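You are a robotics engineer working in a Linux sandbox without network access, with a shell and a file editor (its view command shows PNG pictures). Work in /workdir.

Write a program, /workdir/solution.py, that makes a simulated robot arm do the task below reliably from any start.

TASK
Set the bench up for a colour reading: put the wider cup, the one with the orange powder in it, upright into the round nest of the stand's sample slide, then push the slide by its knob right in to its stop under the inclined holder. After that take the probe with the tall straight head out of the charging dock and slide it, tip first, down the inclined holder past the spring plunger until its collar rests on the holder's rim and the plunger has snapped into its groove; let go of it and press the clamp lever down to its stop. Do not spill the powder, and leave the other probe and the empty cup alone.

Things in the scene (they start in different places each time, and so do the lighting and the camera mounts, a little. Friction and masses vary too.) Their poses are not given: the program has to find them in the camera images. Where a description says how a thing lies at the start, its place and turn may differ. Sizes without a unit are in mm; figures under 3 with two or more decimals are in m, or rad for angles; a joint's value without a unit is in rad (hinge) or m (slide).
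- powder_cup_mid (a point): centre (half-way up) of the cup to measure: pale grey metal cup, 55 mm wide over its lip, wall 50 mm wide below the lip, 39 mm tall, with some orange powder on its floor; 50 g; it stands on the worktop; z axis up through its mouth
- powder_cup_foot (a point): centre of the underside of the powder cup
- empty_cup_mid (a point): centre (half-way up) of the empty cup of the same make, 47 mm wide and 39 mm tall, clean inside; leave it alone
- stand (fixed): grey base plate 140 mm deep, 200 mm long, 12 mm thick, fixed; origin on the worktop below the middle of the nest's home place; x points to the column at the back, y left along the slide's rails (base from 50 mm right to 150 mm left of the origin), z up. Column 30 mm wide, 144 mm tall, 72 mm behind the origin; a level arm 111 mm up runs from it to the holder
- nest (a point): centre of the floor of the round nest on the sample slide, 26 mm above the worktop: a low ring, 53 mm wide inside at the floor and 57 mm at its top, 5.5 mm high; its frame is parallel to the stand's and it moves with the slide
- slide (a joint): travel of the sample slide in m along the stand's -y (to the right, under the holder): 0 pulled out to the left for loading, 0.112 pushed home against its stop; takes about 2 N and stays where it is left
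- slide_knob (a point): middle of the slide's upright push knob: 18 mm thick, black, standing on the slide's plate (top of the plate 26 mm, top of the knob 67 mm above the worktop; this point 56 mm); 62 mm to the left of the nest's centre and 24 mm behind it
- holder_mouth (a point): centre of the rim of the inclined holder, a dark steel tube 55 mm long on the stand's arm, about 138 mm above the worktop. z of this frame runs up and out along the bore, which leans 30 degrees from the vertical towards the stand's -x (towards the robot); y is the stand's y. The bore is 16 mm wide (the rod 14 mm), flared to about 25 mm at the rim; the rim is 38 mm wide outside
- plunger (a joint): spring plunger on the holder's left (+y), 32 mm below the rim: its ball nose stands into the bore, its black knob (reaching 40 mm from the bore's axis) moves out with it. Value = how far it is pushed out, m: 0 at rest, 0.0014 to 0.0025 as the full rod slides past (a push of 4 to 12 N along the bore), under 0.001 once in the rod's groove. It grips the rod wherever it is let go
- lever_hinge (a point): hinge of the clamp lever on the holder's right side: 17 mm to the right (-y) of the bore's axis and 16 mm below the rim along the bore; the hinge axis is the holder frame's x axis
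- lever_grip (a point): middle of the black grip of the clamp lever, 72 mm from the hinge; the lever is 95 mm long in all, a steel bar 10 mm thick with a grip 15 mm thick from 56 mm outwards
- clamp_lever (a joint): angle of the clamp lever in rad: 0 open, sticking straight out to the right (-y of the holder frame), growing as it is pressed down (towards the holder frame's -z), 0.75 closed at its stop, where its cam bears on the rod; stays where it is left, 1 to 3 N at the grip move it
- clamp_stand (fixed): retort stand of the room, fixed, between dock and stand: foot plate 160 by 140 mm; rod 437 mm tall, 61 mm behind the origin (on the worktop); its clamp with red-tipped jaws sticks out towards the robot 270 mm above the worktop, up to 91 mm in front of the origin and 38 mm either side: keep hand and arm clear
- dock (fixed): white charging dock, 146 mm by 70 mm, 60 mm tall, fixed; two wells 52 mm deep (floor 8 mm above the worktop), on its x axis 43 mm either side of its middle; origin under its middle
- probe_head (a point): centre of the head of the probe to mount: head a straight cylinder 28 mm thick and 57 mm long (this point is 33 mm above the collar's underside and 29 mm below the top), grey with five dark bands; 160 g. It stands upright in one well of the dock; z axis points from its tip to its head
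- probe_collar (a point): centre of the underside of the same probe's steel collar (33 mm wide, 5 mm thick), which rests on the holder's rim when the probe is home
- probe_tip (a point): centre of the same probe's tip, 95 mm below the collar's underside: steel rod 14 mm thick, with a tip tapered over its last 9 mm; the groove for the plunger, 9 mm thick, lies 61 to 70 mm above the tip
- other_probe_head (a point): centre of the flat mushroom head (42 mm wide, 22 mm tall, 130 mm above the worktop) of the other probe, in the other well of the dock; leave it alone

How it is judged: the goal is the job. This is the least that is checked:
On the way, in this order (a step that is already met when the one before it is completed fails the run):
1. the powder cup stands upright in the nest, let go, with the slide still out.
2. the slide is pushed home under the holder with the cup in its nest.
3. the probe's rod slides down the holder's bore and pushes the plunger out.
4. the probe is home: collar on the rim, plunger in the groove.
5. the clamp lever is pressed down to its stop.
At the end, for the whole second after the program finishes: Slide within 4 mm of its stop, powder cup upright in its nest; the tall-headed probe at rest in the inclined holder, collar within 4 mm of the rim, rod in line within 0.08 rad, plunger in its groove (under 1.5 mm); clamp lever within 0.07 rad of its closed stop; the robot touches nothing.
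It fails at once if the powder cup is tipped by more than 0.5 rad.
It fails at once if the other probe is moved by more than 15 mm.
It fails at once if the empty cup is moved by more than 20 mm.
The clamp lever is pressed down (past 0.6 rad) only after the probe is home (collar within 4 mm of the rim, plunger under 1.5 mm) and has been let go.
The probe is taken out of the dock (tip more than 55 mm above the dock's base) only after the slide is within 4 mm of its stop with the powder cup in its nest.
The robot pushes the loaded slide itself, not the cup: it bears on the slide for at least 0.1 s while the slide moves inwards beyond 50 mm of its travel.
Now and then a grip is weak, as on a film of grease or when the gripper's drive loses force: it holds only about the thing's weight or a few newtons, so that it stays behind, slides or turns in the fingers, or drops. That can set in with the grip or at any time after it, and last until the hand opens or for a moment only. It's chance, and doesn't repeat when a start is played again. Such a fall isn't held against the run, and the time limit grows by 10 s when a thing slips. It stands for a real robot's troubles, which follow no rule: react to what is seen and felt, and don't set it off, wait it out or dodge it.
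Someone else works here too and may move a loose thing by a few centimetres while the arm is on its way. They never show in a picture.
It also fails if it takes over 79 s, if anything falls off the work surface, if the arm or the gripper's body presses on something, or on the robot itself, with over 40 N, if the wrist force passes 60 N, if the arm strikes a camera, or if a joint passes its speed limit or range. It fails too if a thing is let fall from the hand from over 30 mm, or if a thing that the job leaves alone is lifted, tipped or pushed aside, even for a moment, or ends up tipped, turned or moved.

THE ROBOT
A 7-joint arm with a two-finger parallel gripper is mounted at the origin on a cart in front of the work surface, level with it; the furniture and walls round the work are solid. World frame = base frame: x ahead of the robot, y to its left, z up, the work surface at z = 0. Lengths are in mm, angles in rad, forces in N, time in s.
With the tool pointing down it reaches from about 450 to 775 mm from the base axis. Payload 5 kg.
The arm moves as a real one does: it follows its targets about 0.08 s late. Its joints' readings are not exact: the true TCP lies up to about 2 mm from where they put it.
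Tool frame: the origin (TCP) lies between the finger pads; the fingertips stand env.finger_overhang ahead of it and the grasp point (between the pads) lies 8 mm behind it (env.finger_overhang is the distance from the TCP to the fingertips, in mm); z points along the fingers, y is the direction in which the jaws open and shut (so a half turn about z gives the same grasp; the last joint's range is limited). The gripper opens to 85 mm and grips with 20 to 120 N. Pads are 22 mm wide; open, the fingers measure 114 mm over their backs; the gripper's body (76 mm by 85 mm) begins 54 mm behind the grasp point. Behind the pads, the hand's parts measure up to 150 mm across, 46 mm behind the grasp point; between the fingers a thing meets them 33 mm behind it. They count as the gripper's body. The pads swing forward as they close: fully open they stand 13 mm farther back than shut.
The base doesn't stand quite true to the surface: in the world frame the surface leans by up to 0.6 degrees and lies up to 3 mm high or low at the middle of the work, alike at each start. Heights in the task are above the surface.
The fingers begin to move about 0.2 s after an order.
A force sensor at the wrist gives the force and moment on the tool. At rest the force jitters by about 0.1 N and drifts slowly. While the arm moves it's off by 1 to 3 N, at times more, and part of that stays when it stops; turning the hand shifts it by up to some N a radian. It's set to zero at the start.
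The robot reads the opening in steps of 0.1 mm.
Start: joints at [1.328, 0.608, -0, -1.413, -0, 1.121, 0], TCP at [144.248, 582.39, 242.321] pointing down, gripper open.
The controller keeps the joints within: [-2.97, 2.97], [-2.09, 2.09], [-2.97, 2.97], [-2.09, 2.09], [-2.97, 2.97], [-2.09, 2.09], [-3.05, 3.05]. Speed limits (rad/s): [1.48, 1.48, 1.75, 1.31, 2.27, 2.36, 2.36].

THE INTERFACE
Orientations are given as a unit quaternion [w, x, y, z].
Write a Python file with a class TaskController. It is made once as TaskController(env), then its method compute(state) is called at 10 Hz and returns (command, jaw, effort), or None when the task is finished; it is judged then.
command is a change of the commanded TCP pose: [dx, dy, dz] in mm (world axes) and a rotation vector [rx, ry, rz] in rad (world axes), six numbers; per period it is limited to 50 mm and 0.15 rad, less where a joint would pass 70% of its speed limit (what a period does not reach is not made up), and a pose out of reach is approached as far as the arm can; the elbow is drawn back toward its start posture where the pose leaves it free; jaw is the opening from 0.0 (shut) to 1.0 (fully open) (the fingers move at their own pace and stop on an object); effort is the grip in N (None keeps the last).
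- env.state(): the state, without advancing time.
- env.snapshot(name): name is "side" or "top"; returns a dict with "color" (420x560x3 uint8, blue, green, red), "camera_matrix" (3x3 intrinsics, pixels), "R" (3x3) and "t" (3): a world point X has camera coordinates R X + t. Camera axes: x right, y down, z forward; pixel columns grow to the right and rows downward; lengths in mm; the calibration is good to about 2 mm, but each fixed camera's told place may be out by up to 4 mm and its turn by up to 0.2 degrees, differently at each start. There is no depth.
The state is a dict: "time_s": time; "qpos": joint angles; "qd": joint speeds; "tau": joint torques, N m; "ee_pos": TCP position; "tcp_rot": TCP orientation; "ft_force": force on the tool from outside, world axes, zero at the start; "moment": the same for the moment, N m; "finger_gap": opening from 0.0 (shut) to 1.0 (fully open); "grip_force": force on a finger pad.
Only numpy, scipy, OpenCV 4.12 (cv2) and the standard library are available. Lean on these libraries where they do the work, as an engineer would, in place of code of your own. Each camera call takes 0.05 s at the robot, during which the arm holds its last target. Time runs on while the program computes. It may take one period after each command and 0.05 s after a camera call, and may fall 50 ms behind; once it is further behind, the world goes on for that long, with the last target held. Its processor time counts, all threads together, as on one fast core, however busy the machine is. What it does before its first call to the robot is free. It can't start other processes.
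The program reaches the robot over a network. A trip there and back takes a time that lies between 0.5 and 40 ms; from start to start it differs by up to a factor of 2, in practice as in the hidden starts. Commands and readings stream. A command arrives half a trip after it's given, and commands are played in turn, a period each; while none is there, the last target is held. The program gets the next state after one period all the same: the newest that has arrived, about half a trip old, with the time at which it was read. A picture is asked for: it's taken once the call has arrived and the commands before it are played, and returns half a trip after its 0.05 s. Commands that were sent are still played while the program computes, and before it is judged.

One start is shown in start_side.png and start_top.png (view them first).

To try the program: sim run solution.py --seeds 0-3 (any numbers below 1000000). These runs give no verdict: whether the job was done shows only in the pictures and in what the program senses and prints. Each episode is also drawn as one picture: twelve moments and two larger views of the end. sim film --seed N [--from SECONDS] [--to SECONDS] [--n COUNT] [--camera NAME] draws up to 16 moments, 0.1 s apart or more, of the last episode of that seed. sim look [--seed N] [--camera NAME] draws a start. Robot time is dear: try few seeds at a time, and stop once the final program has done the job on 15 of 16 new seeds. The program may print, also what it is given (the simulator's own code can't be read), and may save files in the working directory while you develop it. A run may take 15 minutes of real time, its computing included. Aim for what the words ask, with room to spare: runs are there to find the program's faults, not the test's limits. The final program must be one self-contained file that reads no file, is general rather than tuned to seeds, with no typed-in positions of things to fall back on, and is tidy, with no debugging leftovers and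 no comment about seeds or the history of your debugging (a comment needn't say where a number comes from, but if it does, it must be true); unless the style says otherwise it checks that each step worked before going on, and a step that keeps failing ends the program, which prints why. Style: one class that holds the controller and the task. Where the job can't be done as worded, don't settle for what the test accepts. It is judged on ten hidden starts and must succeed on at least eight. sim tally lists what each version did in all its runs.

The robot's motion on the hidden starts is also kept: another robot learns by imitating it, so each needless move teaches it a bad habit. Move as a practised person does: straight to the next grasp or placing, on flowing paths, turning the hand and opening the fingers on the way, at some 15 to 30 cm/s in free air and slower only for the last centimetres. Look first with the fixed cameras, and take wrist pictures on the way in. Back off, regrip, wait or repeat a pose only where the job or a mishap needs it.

View /workdir/start_side.png

View /workdir/start_top.png

```bash
cd /workdir; ls -la; sim --help; sim run --help; sim film --help; sim look --help; nproc; python -V; python -c "import scipy,numpy,cv2;print(scipy.__version__,numpy.__version__,cv2.__version__)"
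```

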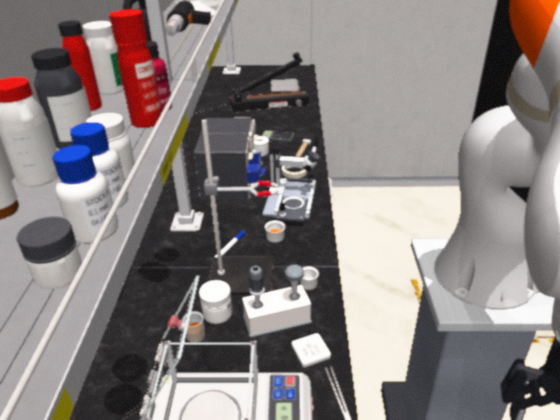

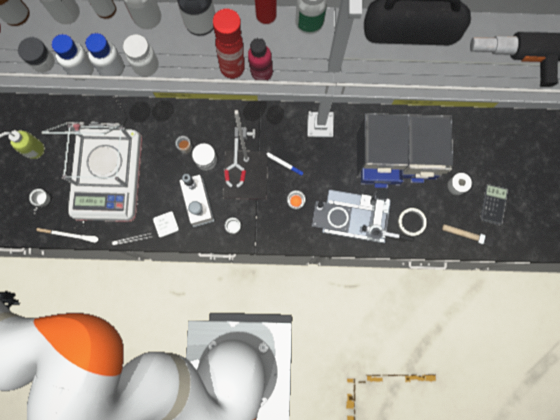

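```text
total 708
drwxr-xr-x  3 agent agent   4096 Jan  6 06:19 .
drwxr-xr-x 23 root  root    4096 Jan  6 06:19 ..
drwxr-xr-x  2 agent agent   4096 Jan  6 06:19 pics
-rw-r--r--  1 agent agent 377438 Jan  1  1970 start_side.png
-rw-r--r--  1 agent agent 329802 Jan  1  1970 start_top.png
usage: sim [-h] {run,look,film,tally} ...

positional arguments:
  {run,look,film,tally}

options:
  -h, --help            show this help message and exit
usage: sim run [-h] [--seeds SEEDS] [--film] program

positional arguments:
  program

options:
  -h, --help     show this help message and exit
  --seeds SEEDS
  --film
usage: sim film [-h] [--seed SEED] [--from START] [--to STOP] [--n N]
                [--camera CAMERA]

options:
  -h, --help       show this help message and exit
  --seed SEED
  --from START
  --to STOP
  --n N
  --camera CAMERA
usage: sim look [-h] [--seed SEED] [--camera CAMERA]

options:
  -h, --help       show this help message and exit
  --seed SEED
  --camera CAMERA
4
Python 3.13.15
1.16.1 2.3.5 4.12.0
```

```bash
cd /workdir; mkdir -p data; cat > cap.py <<'E'
import numpy as np, pickle, time, os
class TaskController:
    def __init__(s, env):
        s.env=env
        d={'state':env.state(),'fo':env.finger_overhang}
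        for n in('side','top'):
            d[n]=env.snapshot(n)
        d['top2']=env.snapshot('top'); d['side2']=env.snapshot('side')
        k=len([f for f in os.listdir('/workdir/data') if f.endswith('pkl')])
        pickle.dump(d,open('/workdir/data/%d_%d.pkl'%(k,os.getpid()),'wb'))
        print(k,d['state'],d['fo'],[a for a in dir(env) if a[0]!='_'])
        for n in('side','top'): print({k:v for k,v in d[n].items() if k!='color'})
    def compute(s,st): return None
E
sim run cap.py --seeds 0; ls data pics; sim look --seed 1; sim look --seed 1 --camera foo
```

```text
seed 0: ran (1.53 s)
  peaks (forces smoothed over 0.04 s; joint_speed as a share of its limit): {'wrist_N': 0.04, 'joint_speed': 0.0}
  printed:
    0 {'time_s': 0.0, 'qpos': array([ 1.32799856e+00,  6.07799390e-01,  2.65697266e-06, -1.41319914e+00,
            3.34486905e-09,  1.12059654e+00,  2.62156147e-06]), 'qd': array([-0.00062351, -0.00025898, -0.00065034,  0.00016945,  0.00025427,
            0.00109949,  0.0001645 ]), 'tau': array([ 3.10759265e-01, -5.81410277e+01, -3.67309205e-01,  2.38650455e+01,
           -6.27419228e-01,  1.33084131e-02,  5.72576295e-03]), 'ee_pos': array([144.24750987, 582.39130362, 242.32177134]), 'tcp_rot': array([ 1.43579485e-07,  7.87534032e-01,  6.16271165e-01, -1.41694913e-06]), 'ft_force': array([0., 0., 0.]), 'moment': array([-0.00168961, -0.0010929 , -0.00254144]), 'grip_force': 0.0, 'finger_gap': 0.9999999999999999} 11.0 ['PlanningError', 'finger_overhang', 'snapshot', 'state']
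    {'camera_matrix': array([[500.0891669 ,   0.        , 281.73160166],
           [  0.        , 500.0891669 , 210.54098457],
           [  0.        ,   0.        ,   1.        ]]), 'R': array([[-0.99970928, -0.01579896, -0.01821391],
           [ 0.00635976,  0.55587507, -0.83124152],
           [ 0.02325741, -0.83111569, -0.55561299]]), 't': array([ 491.33009837,  155.25031581, 1272.82014583])}
    {'camera_matrix': array([[529.7651546 ,   0.        , 283.38930749],
           [  0.        , 529.7651546 , 206.95774558],
           [  0.        ,   0.        ,   1.        ]]), 'R': array([[ 3.99693426e-03, -9.99991422e-01,  1.08645891e-03],
           [-9.81538927e-01, -4.13093235e-03, -1.91217861e-01],
           [ 1.91220708e-01, -3.02116491e-04, -9.81547018e-01]]), 't': array([ -99.180094  ,  519.96746973, 1598.60438205])}
1 run
data:
0_867.pkl

pics:
picture: /workdir/pics/look_1.png
refused: cameras: side, top
```

```bash
cd /workdir; sed -i 's/^        print(k.*/        print(k)/; /for n in(.side.,.top.): print/d' cap.py; sim run cap.py --seeds 1-11 | grep -v peaks; ls data pics; sim tally; python -c "
import cv2;print(cv2.imread('pics/look_1.png').shape)"
```

View /workdir/pics/look_1.png

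```text
seed 1: ran (1.52 s)
  printed:
    1
seed 2: ran (1.55 s)
  printed:
    2
seed 3: ran (1.53 s)
  printed:
    3
seed 4: ran (1.53 s)
  printed:
    4
seed 5: ran (1.52 s)
  printed:
    5
seed 6: ran (1.54 s)
  printed:
    6
seed 7: ran (1.54 s)
  printed:
    8
seed 8: ran (1.53 s)
  printed:
    7
seed 9: ran (1.53 s)
  printed:
    9
seed 10: ran (1.53 s)
  printed:
    10
seed 11: ran (1.55 s)
  printed:
    11
11 run
data:
0_867.pkl
10_980.pkl
11_988.pkl
1_913.pkl
2_914.pkl
3_916.pkl
4_915.pkl
5_945.pkl
6_948.pkl
7_959.pkl
8_951.pkl
9_977.pkl

pics:
look_1.png
version 1, cap.py: 1 runs, on seeds 0; peak wrist force 0 N, highest fall 0 mm, largest shift of a thing to be left alone 2 mm
version 2, cap.py: 11 runs, on seeds 1-11; peak wrist force 0 N, highest fall 0 mm, largest shift of a thing to be left alone 2 mm
The program as it stands hasn't run.
(420, 560, 3)
```

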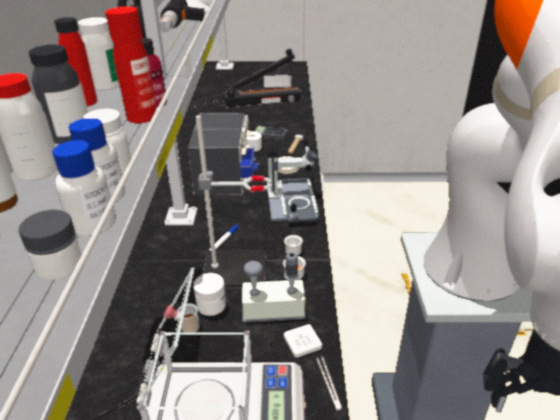

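```bash
cd /workdir; cd data; for f in *_*.pkl; do mv $f s${f%%_*}.pkl; done; mv s7.pkl t; mv s8.pkl s7.pkl; mv t s8.pkl; cd ..; cat > mont.py <<'E'
import pickle,cv2,numpy as np
D=[pickle.load(open(f'data/s{i}.pkl','rb')) for i in range(12)]
for g in range(2):
    T=[cv2.resize(d['top']['color'][130:270,150:430],None,fx=3.4,fy=3.4,interpolation=cv2.INTER_CUBIC) for d in D[g*6:g*6+6]]
    cv2.imwrite(f'pics/mt{g}.png',np.vstack([np.hstack(T[i:i+2]) for i in(0,2,4)]))
    T=[cv2.resize(d['side']['color'][130:350,190:350],None,fx=3.6,fy=3.6,interpolation=cv2.INTER_CUBIC) for d in D[g*6:g*6+6]]
    cv2.imwrite(f'pics/ms{g}.png',np.vstack([np.hstack(T[i:i+3]) for i in(0,3)]))
for d in D:
    print([(-d[c]['R'].T@d[c]['t']).round(0) for c in('side','top')],[d[c]['camera_matrix'][0,0].round(1) for c in('side','top')],d['state']['ee_pos'].round(1), np.abs(d['top']['color'].astype(float)-d['top2']['color']).std())
E
python mont.py
```

View /workdir/pics/mt0.png

View /workdir/pics/mt1.png

View /workdir/pics/ms0.png

View /workdir/pics/ms1.png

```text
[array([461., 979., 845.]), array([ 205.,  -97., 1669.])] [np.float64(500.1), np.float64(529.8)] [144.2 582.4 242.3] 1.1344438836584505
[array([478., 984., 868.]), array([ 207., -108., 1666.])] [np.float64(500.1), np.float64(529.8)] [144.2 582.4 242.3] 1.1525854834775047
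[array([483., 978., 863.]), array([ 192., -115., 1692.])] [np.float64(500.1), np.float64(529.8)] [144.2 582.4 242.3] 1.1722266336558023
[array([460., 975., 859.]), array([ 207., -115., 1688.])] [np.float64(500.1), np.float64(529.8)] [144.2 582.4 242.3] 1.125439632503596
[array([467., 986., 869.]), array([ 209., -109., 1663.])] [np.float64(500.1), np.float64(529.8)] [144.2 582.4 242.3] 1.1630079870516097
[array([490., 975., 853.]), array([ 183., -109., 1692.])] [np.float64(500.1), np.float64(529.8)] [144.2 582.4 242.3] 1.173998437298098
[array([464., 972., 868.]), array([ 191., -128., 1692.])] [np.float64(500.1), np.float64(529.8)] [144.2 582.4 242.3] 1.130499707903138
[array([463., 959., 838.]), array([ 209.,  -98., 1662.])] [np.float64(500.1), np.float64(529.8)] [144.2 582.4 242.3] 1.1626012538847612
[array([490., 989., 861.]), array([ 182., -102., 1682.])] [np.float64(500.1), np.float64(529.8)] [144.2 582.4 242.3] 1.1540392050846593
[array([480., 959., 853.]), array([ 179., -115., 1688.])] [np.float64(500.1), np.float64(529.8)] [144.2 582.4 242.3] 1.1784546208136881
[array([475., 998., 844.]), array([ 195., -112., 1696.])] [np.float64(500.1), np.float64(529.8)] [144.2 582.4 242.3] 1.1006331448869637
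[array([465., 977., 848.]), array([ 185., -110., 1663.])] [np.float64(500.1), np.float64(529.8)] [144.2 582.4 242.3] 1.1940220391906664
```

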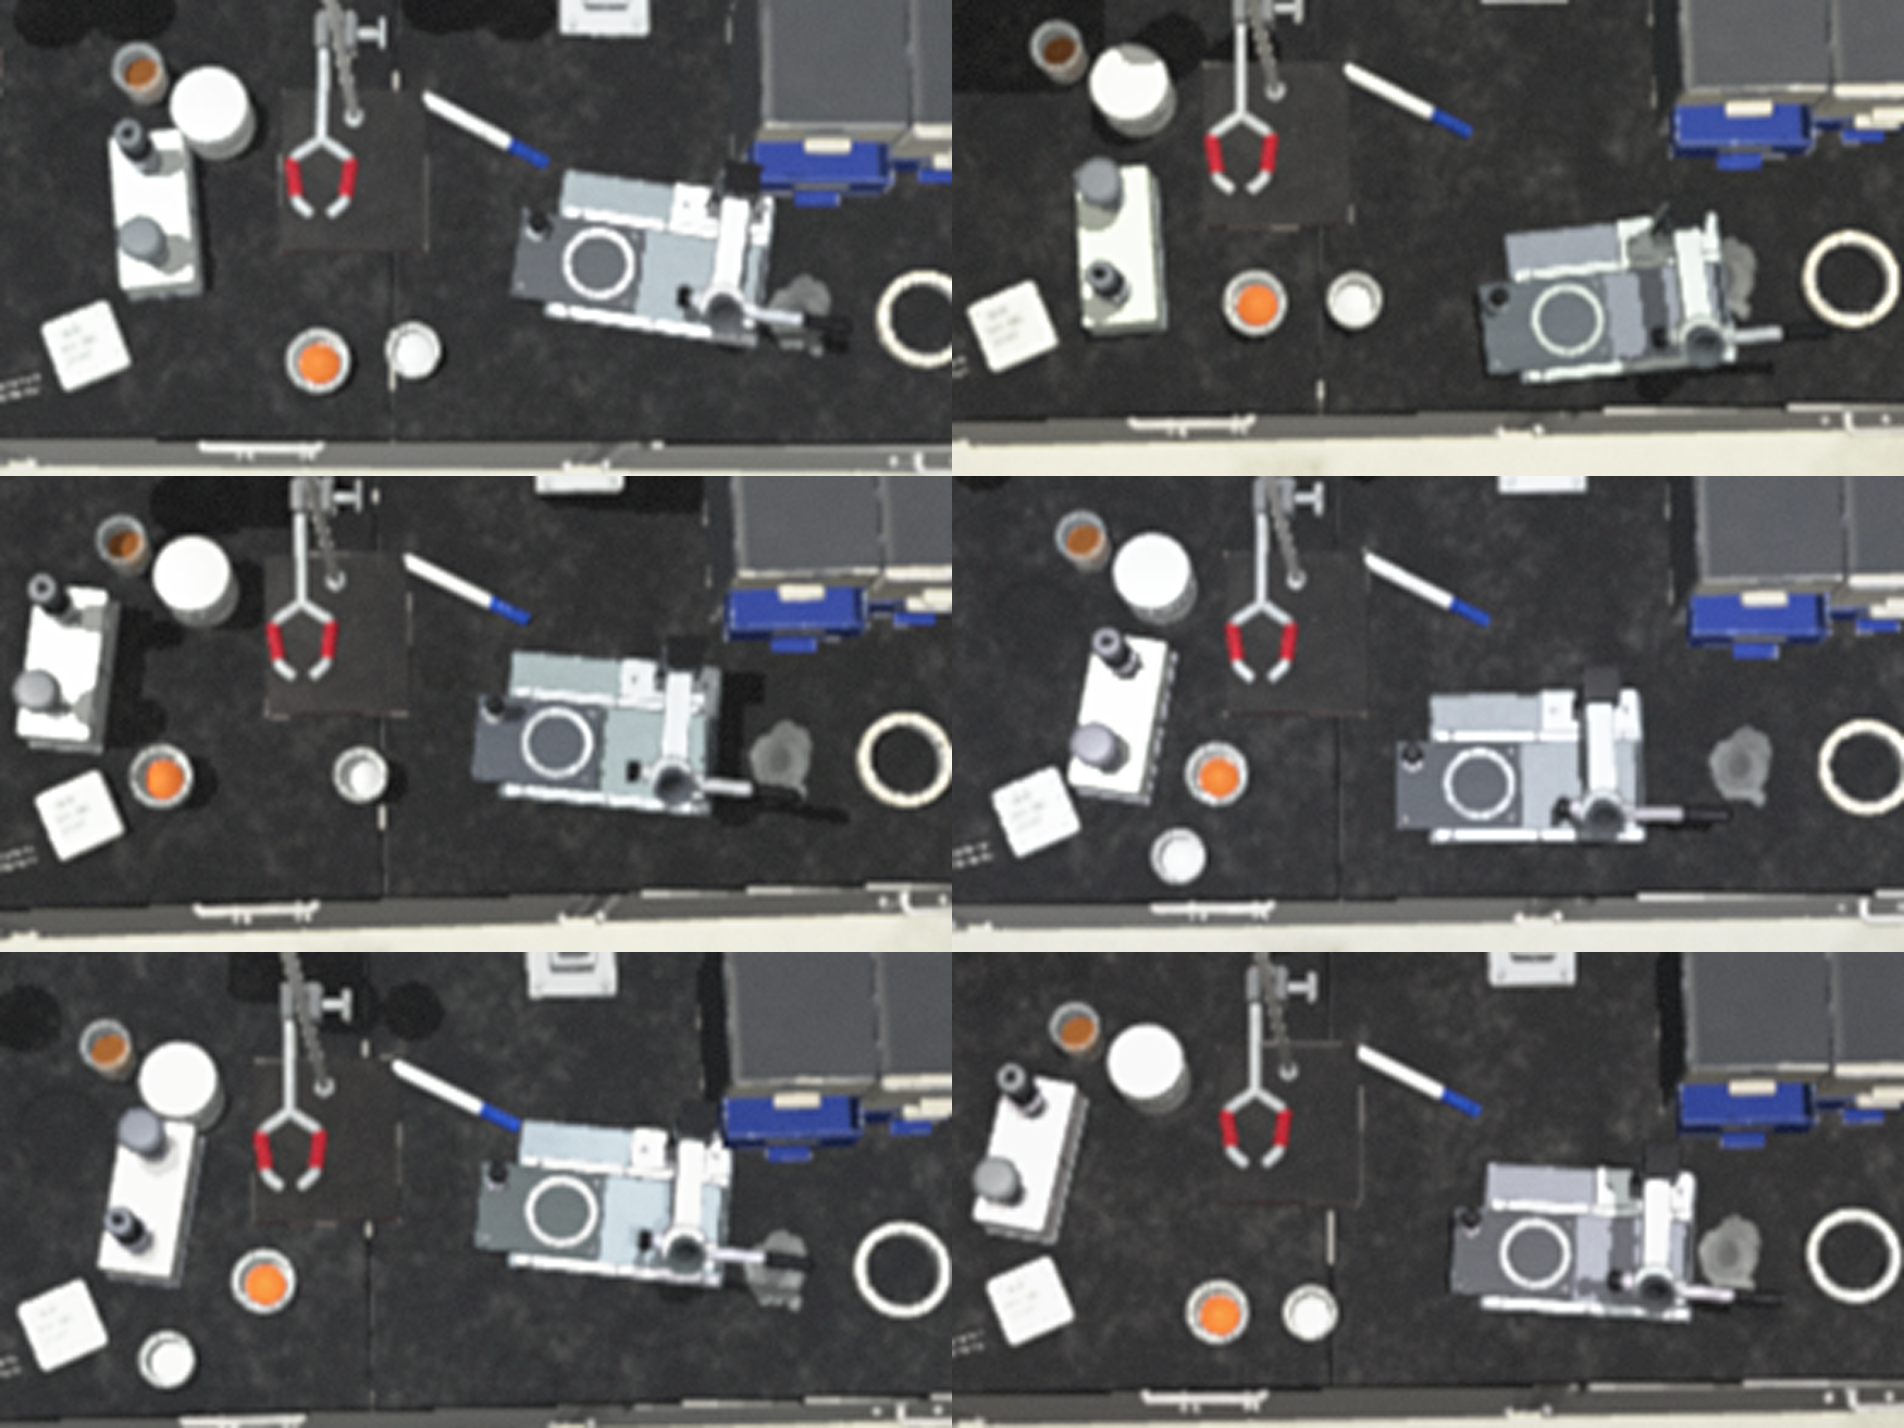

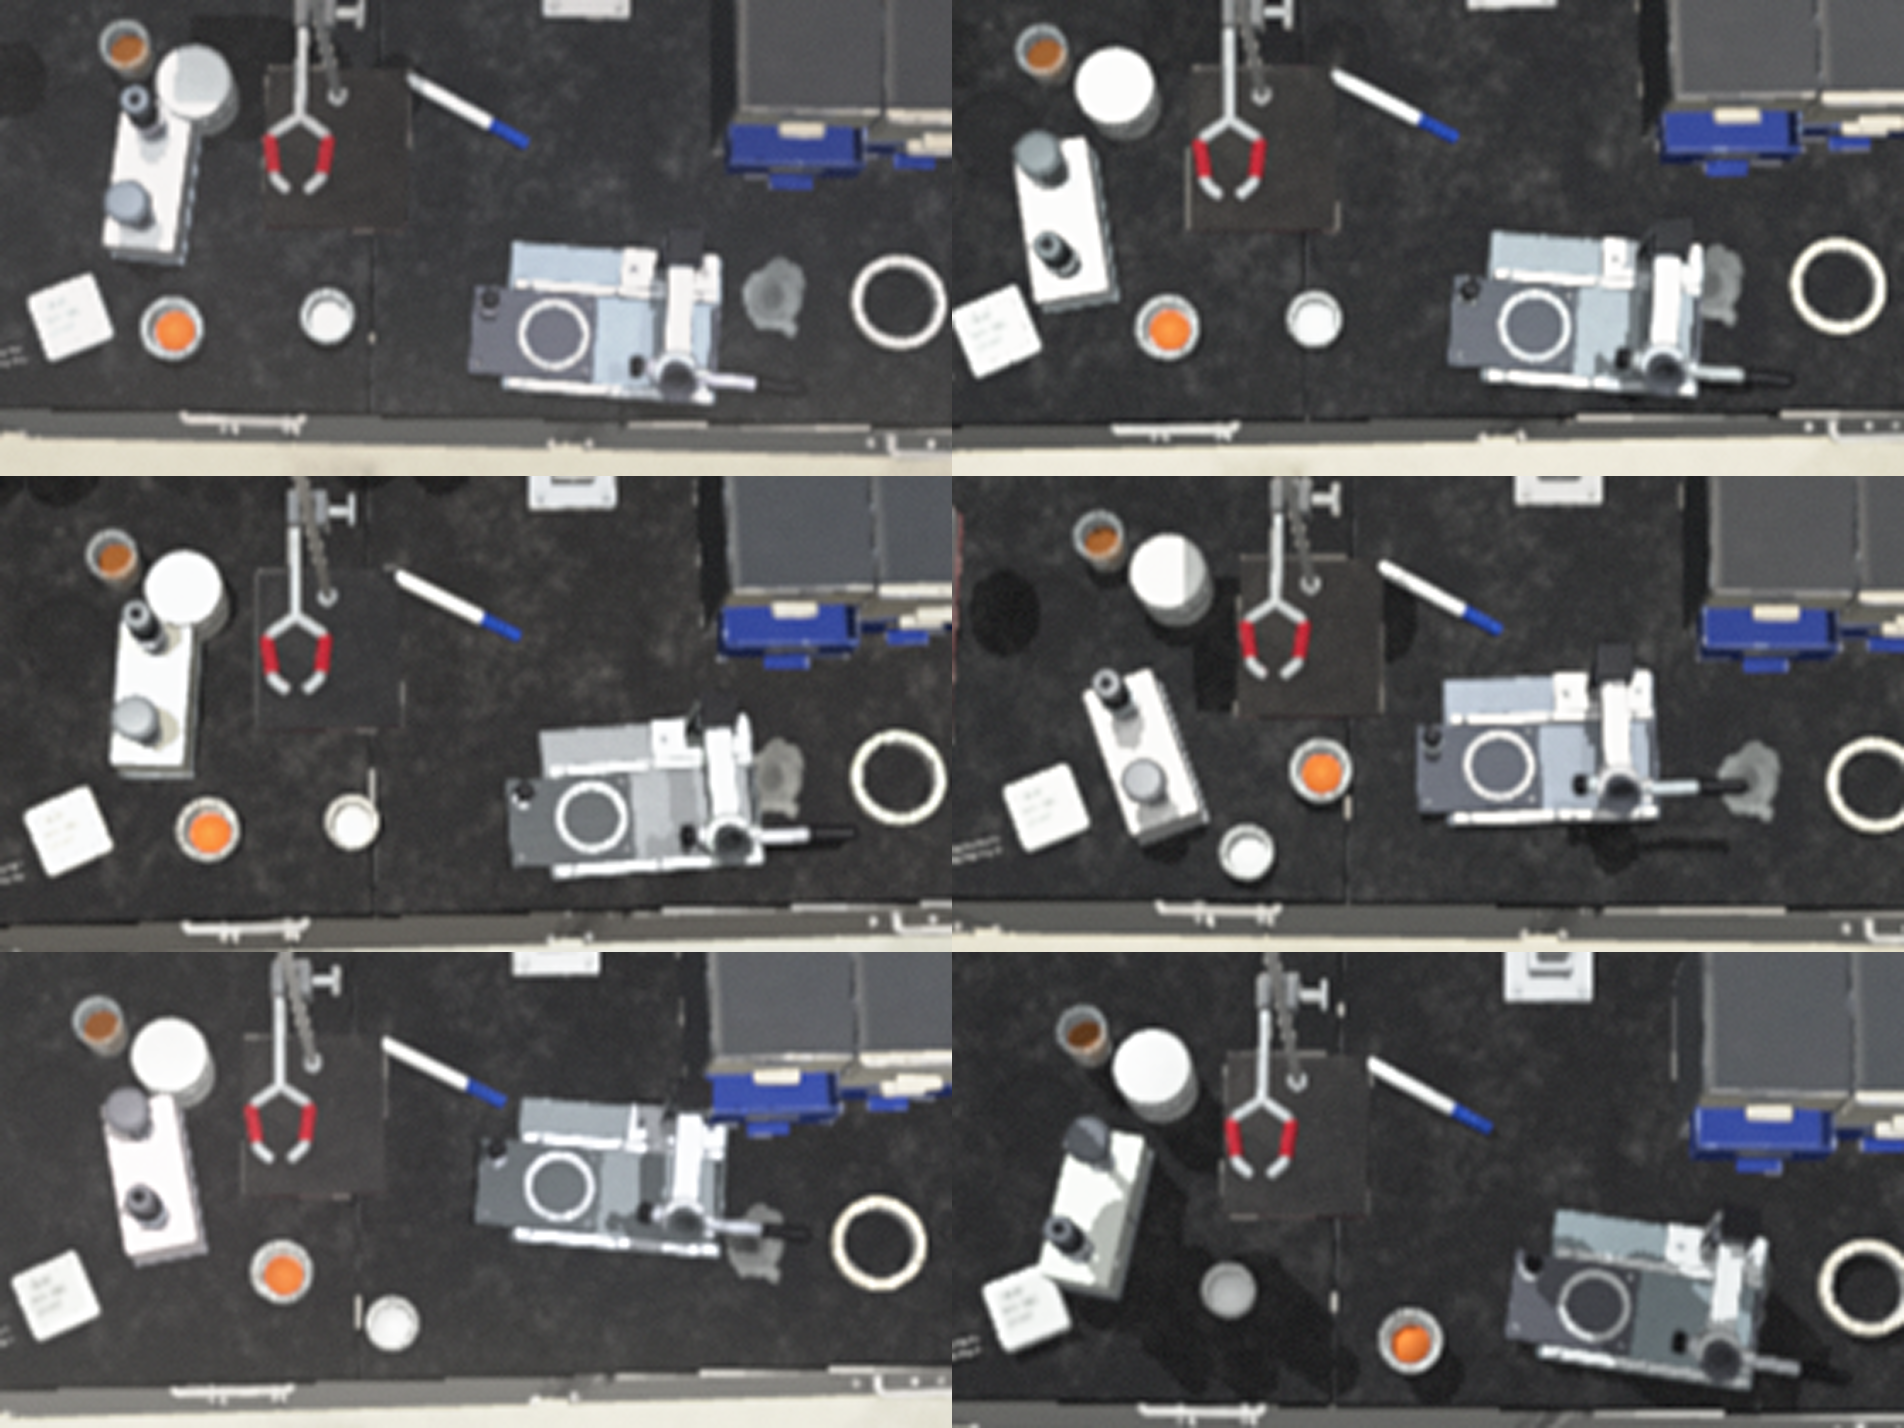

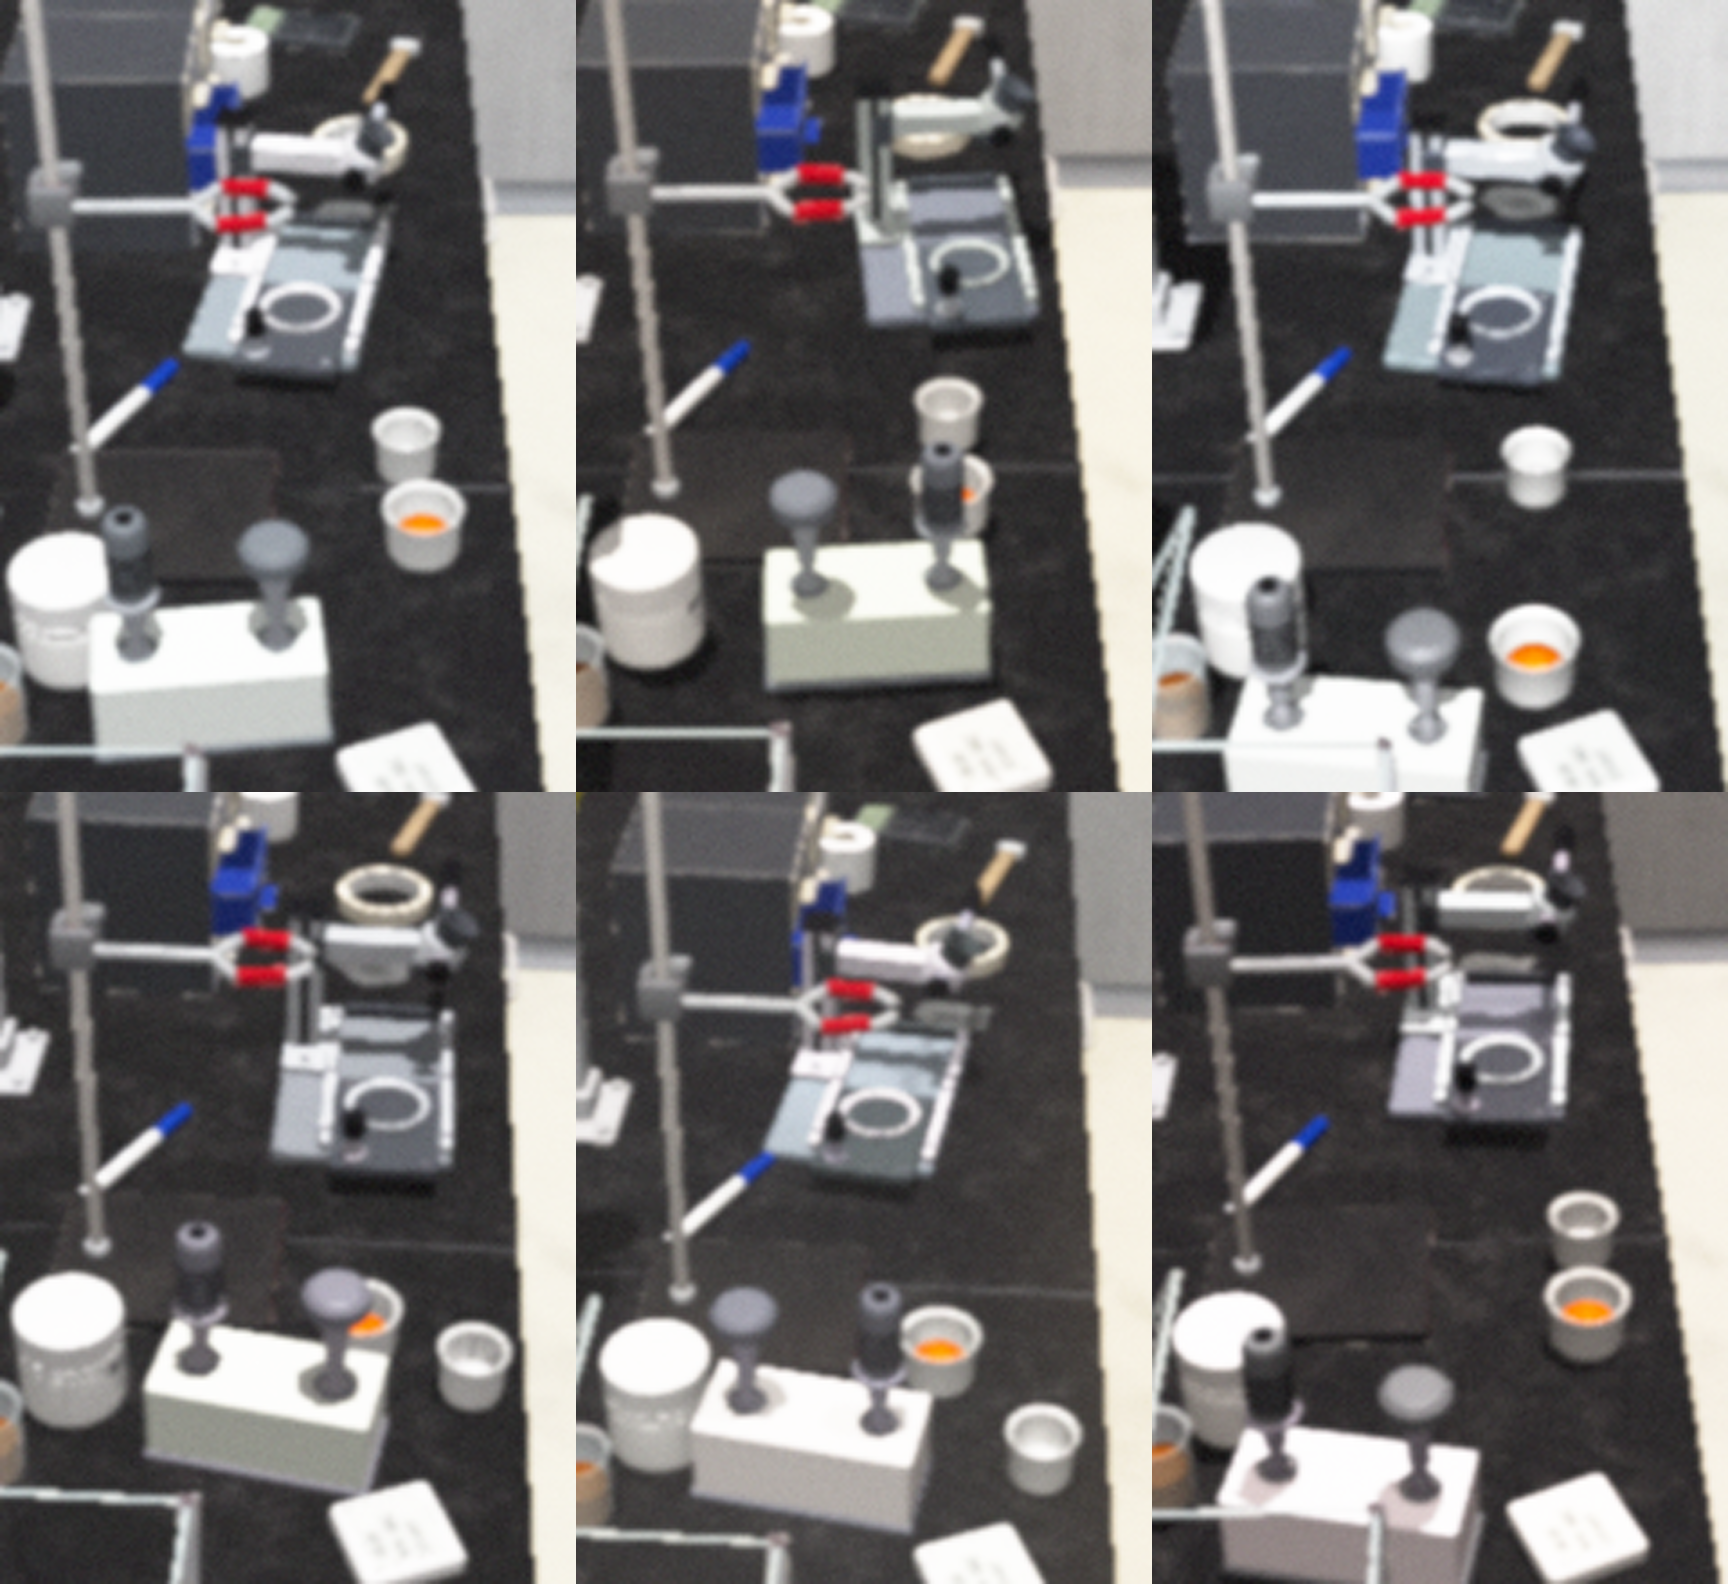

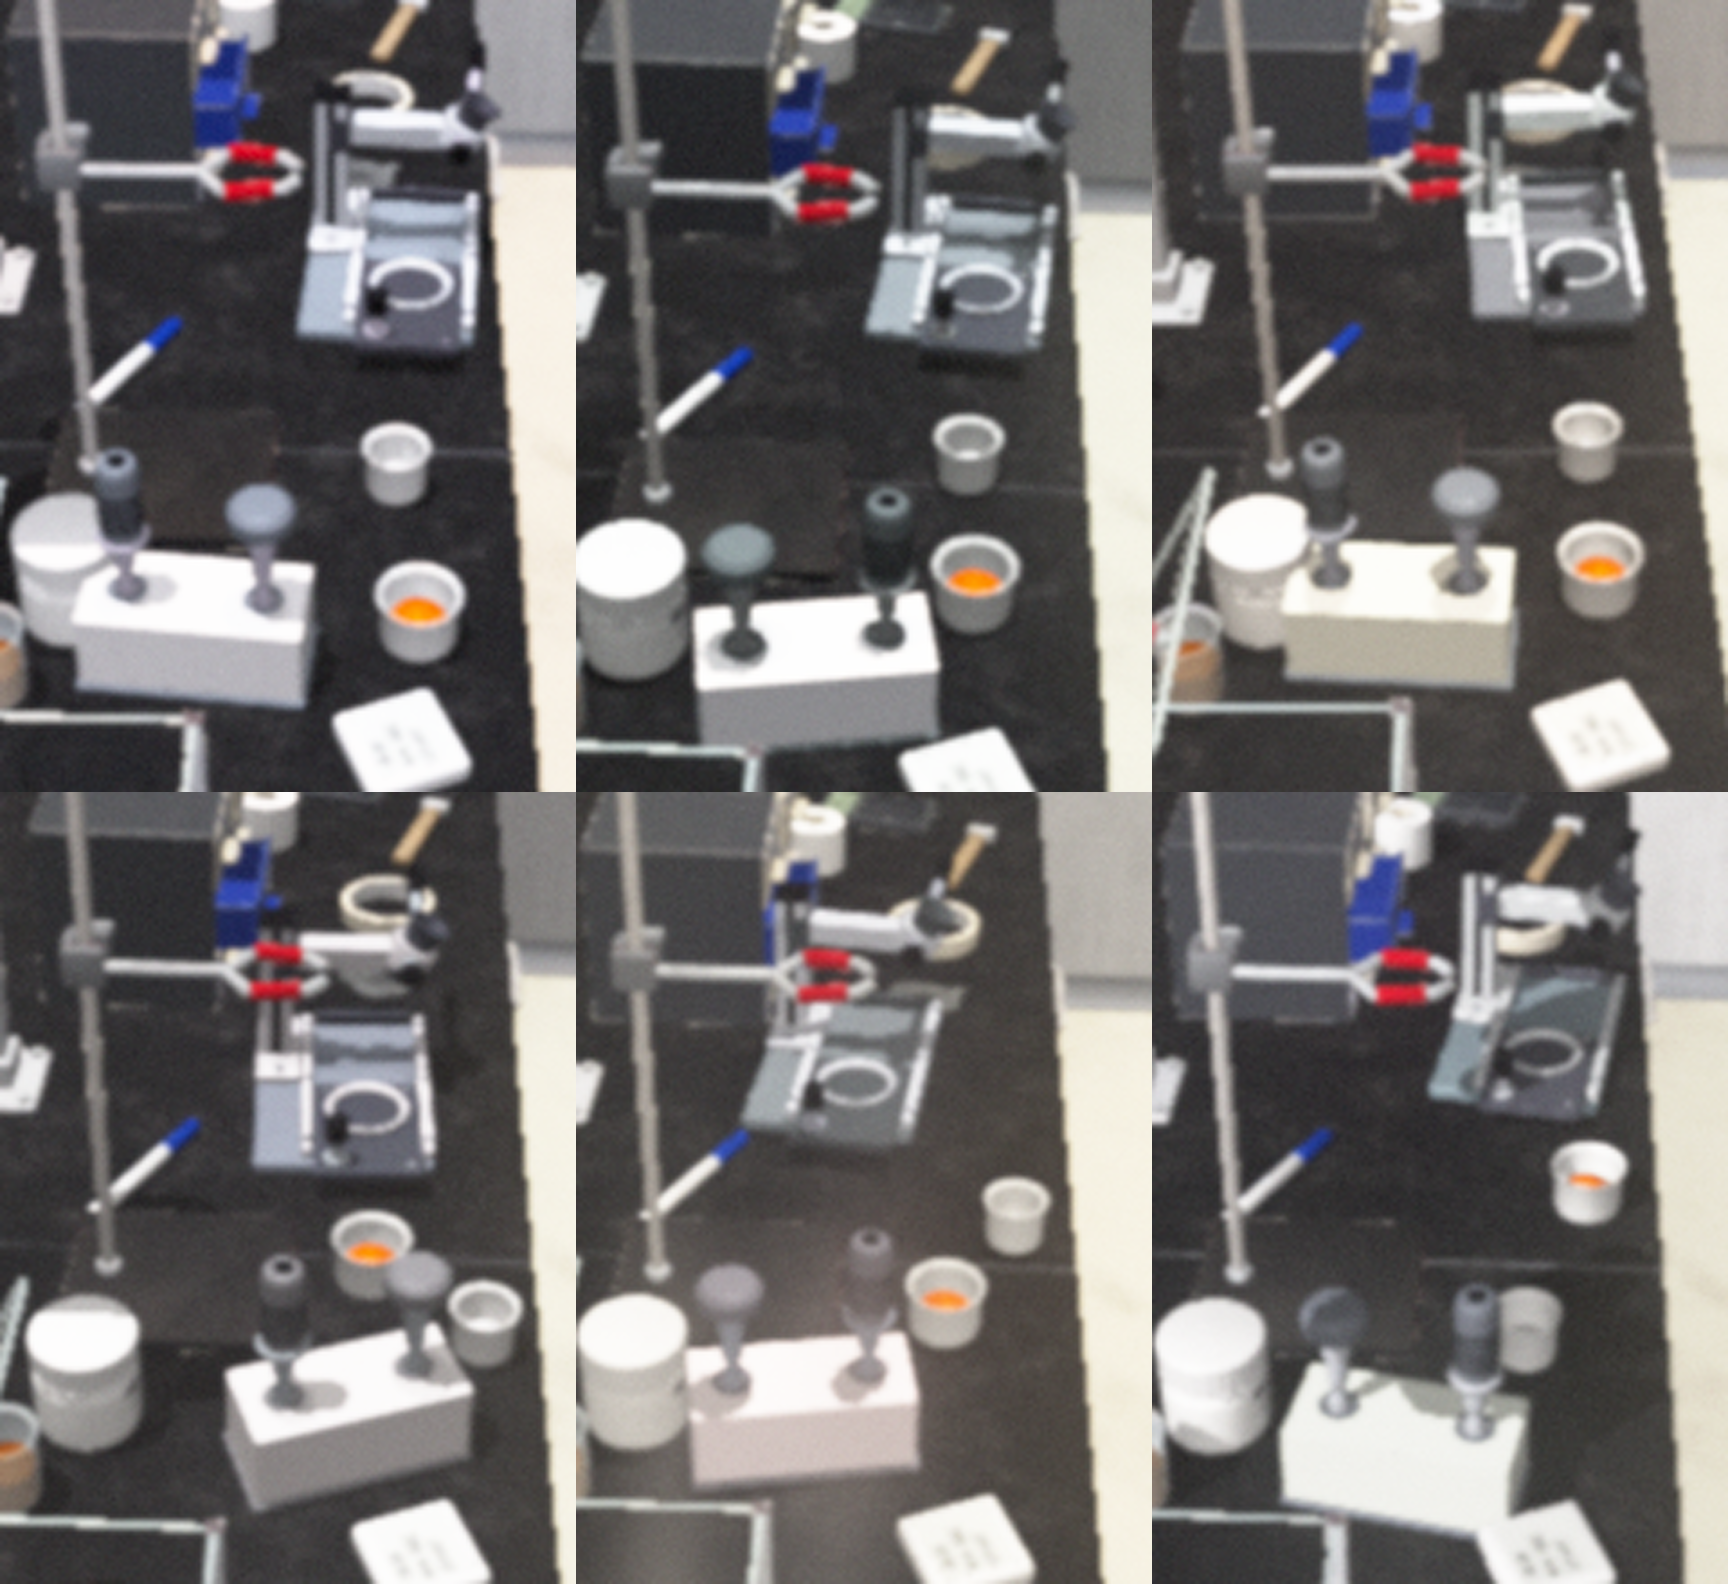

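```bash
cd /workdir; cat > util.py <<'E'
import pickle,cv2,numpy as np
def load(i): return pickle.load(open(f'data/s{i}.pkl','rb'))
def proj(c,X):
    p=(np.asarray(X,float)@c['R'].T+c['t'])@c['camera_matrix'].T
    return p[...,:2]/p[...,2:]
def rect(c,z,x0,x1,y0,y1,s,grid=50):
    xs=np.arange(x1,x0,-s); ys=np.arange(y1,y0,-s)
    X,Y=np.meshgrid(xs,ys,indexing='ij')
    uv=proj(c,np.stack([X,Y,0*X+z],-1)).astype('f4')
    im=cv2.remap(c['color'],uv[...,0],uv[...,1],cv2.INTER_CUBIC)
    if grid:
        for x in range(int(x0//grid+1)*grid,int(x1),grid):
            r=int((x1-x)/s); im[r,::4]=(0,255,0); cv2.putText(im,str(x),(0,r),0,.4,(0,255,255))
        for y in range(int(y0//grid+1)*grid,int(y1),grid):
            r=int((y1-y)/s); im[::4,r]=(0,255,0); cv2.putText(im,str(y),(r,12),0,.4,(0,255,255))
    return im
E
python -c "
from util import *
d=load(3)
cv2.imwrite('pics/a.png',np.vstack([rect(d['top'],0,330,950,-950,750,.9,100),rect(d['side'],0,330,950,-950,750,.9,100)]))
cv2.imwrite('pics/b.png',np.vstack([np.hstack([rect(load(i)['top'],26,380,680,-500,-100,.45,50) for i in p]) for p in((3,9),(6,5))]))
"
```

View /workdir/pics/a.png

View /workdir/pics/b.png

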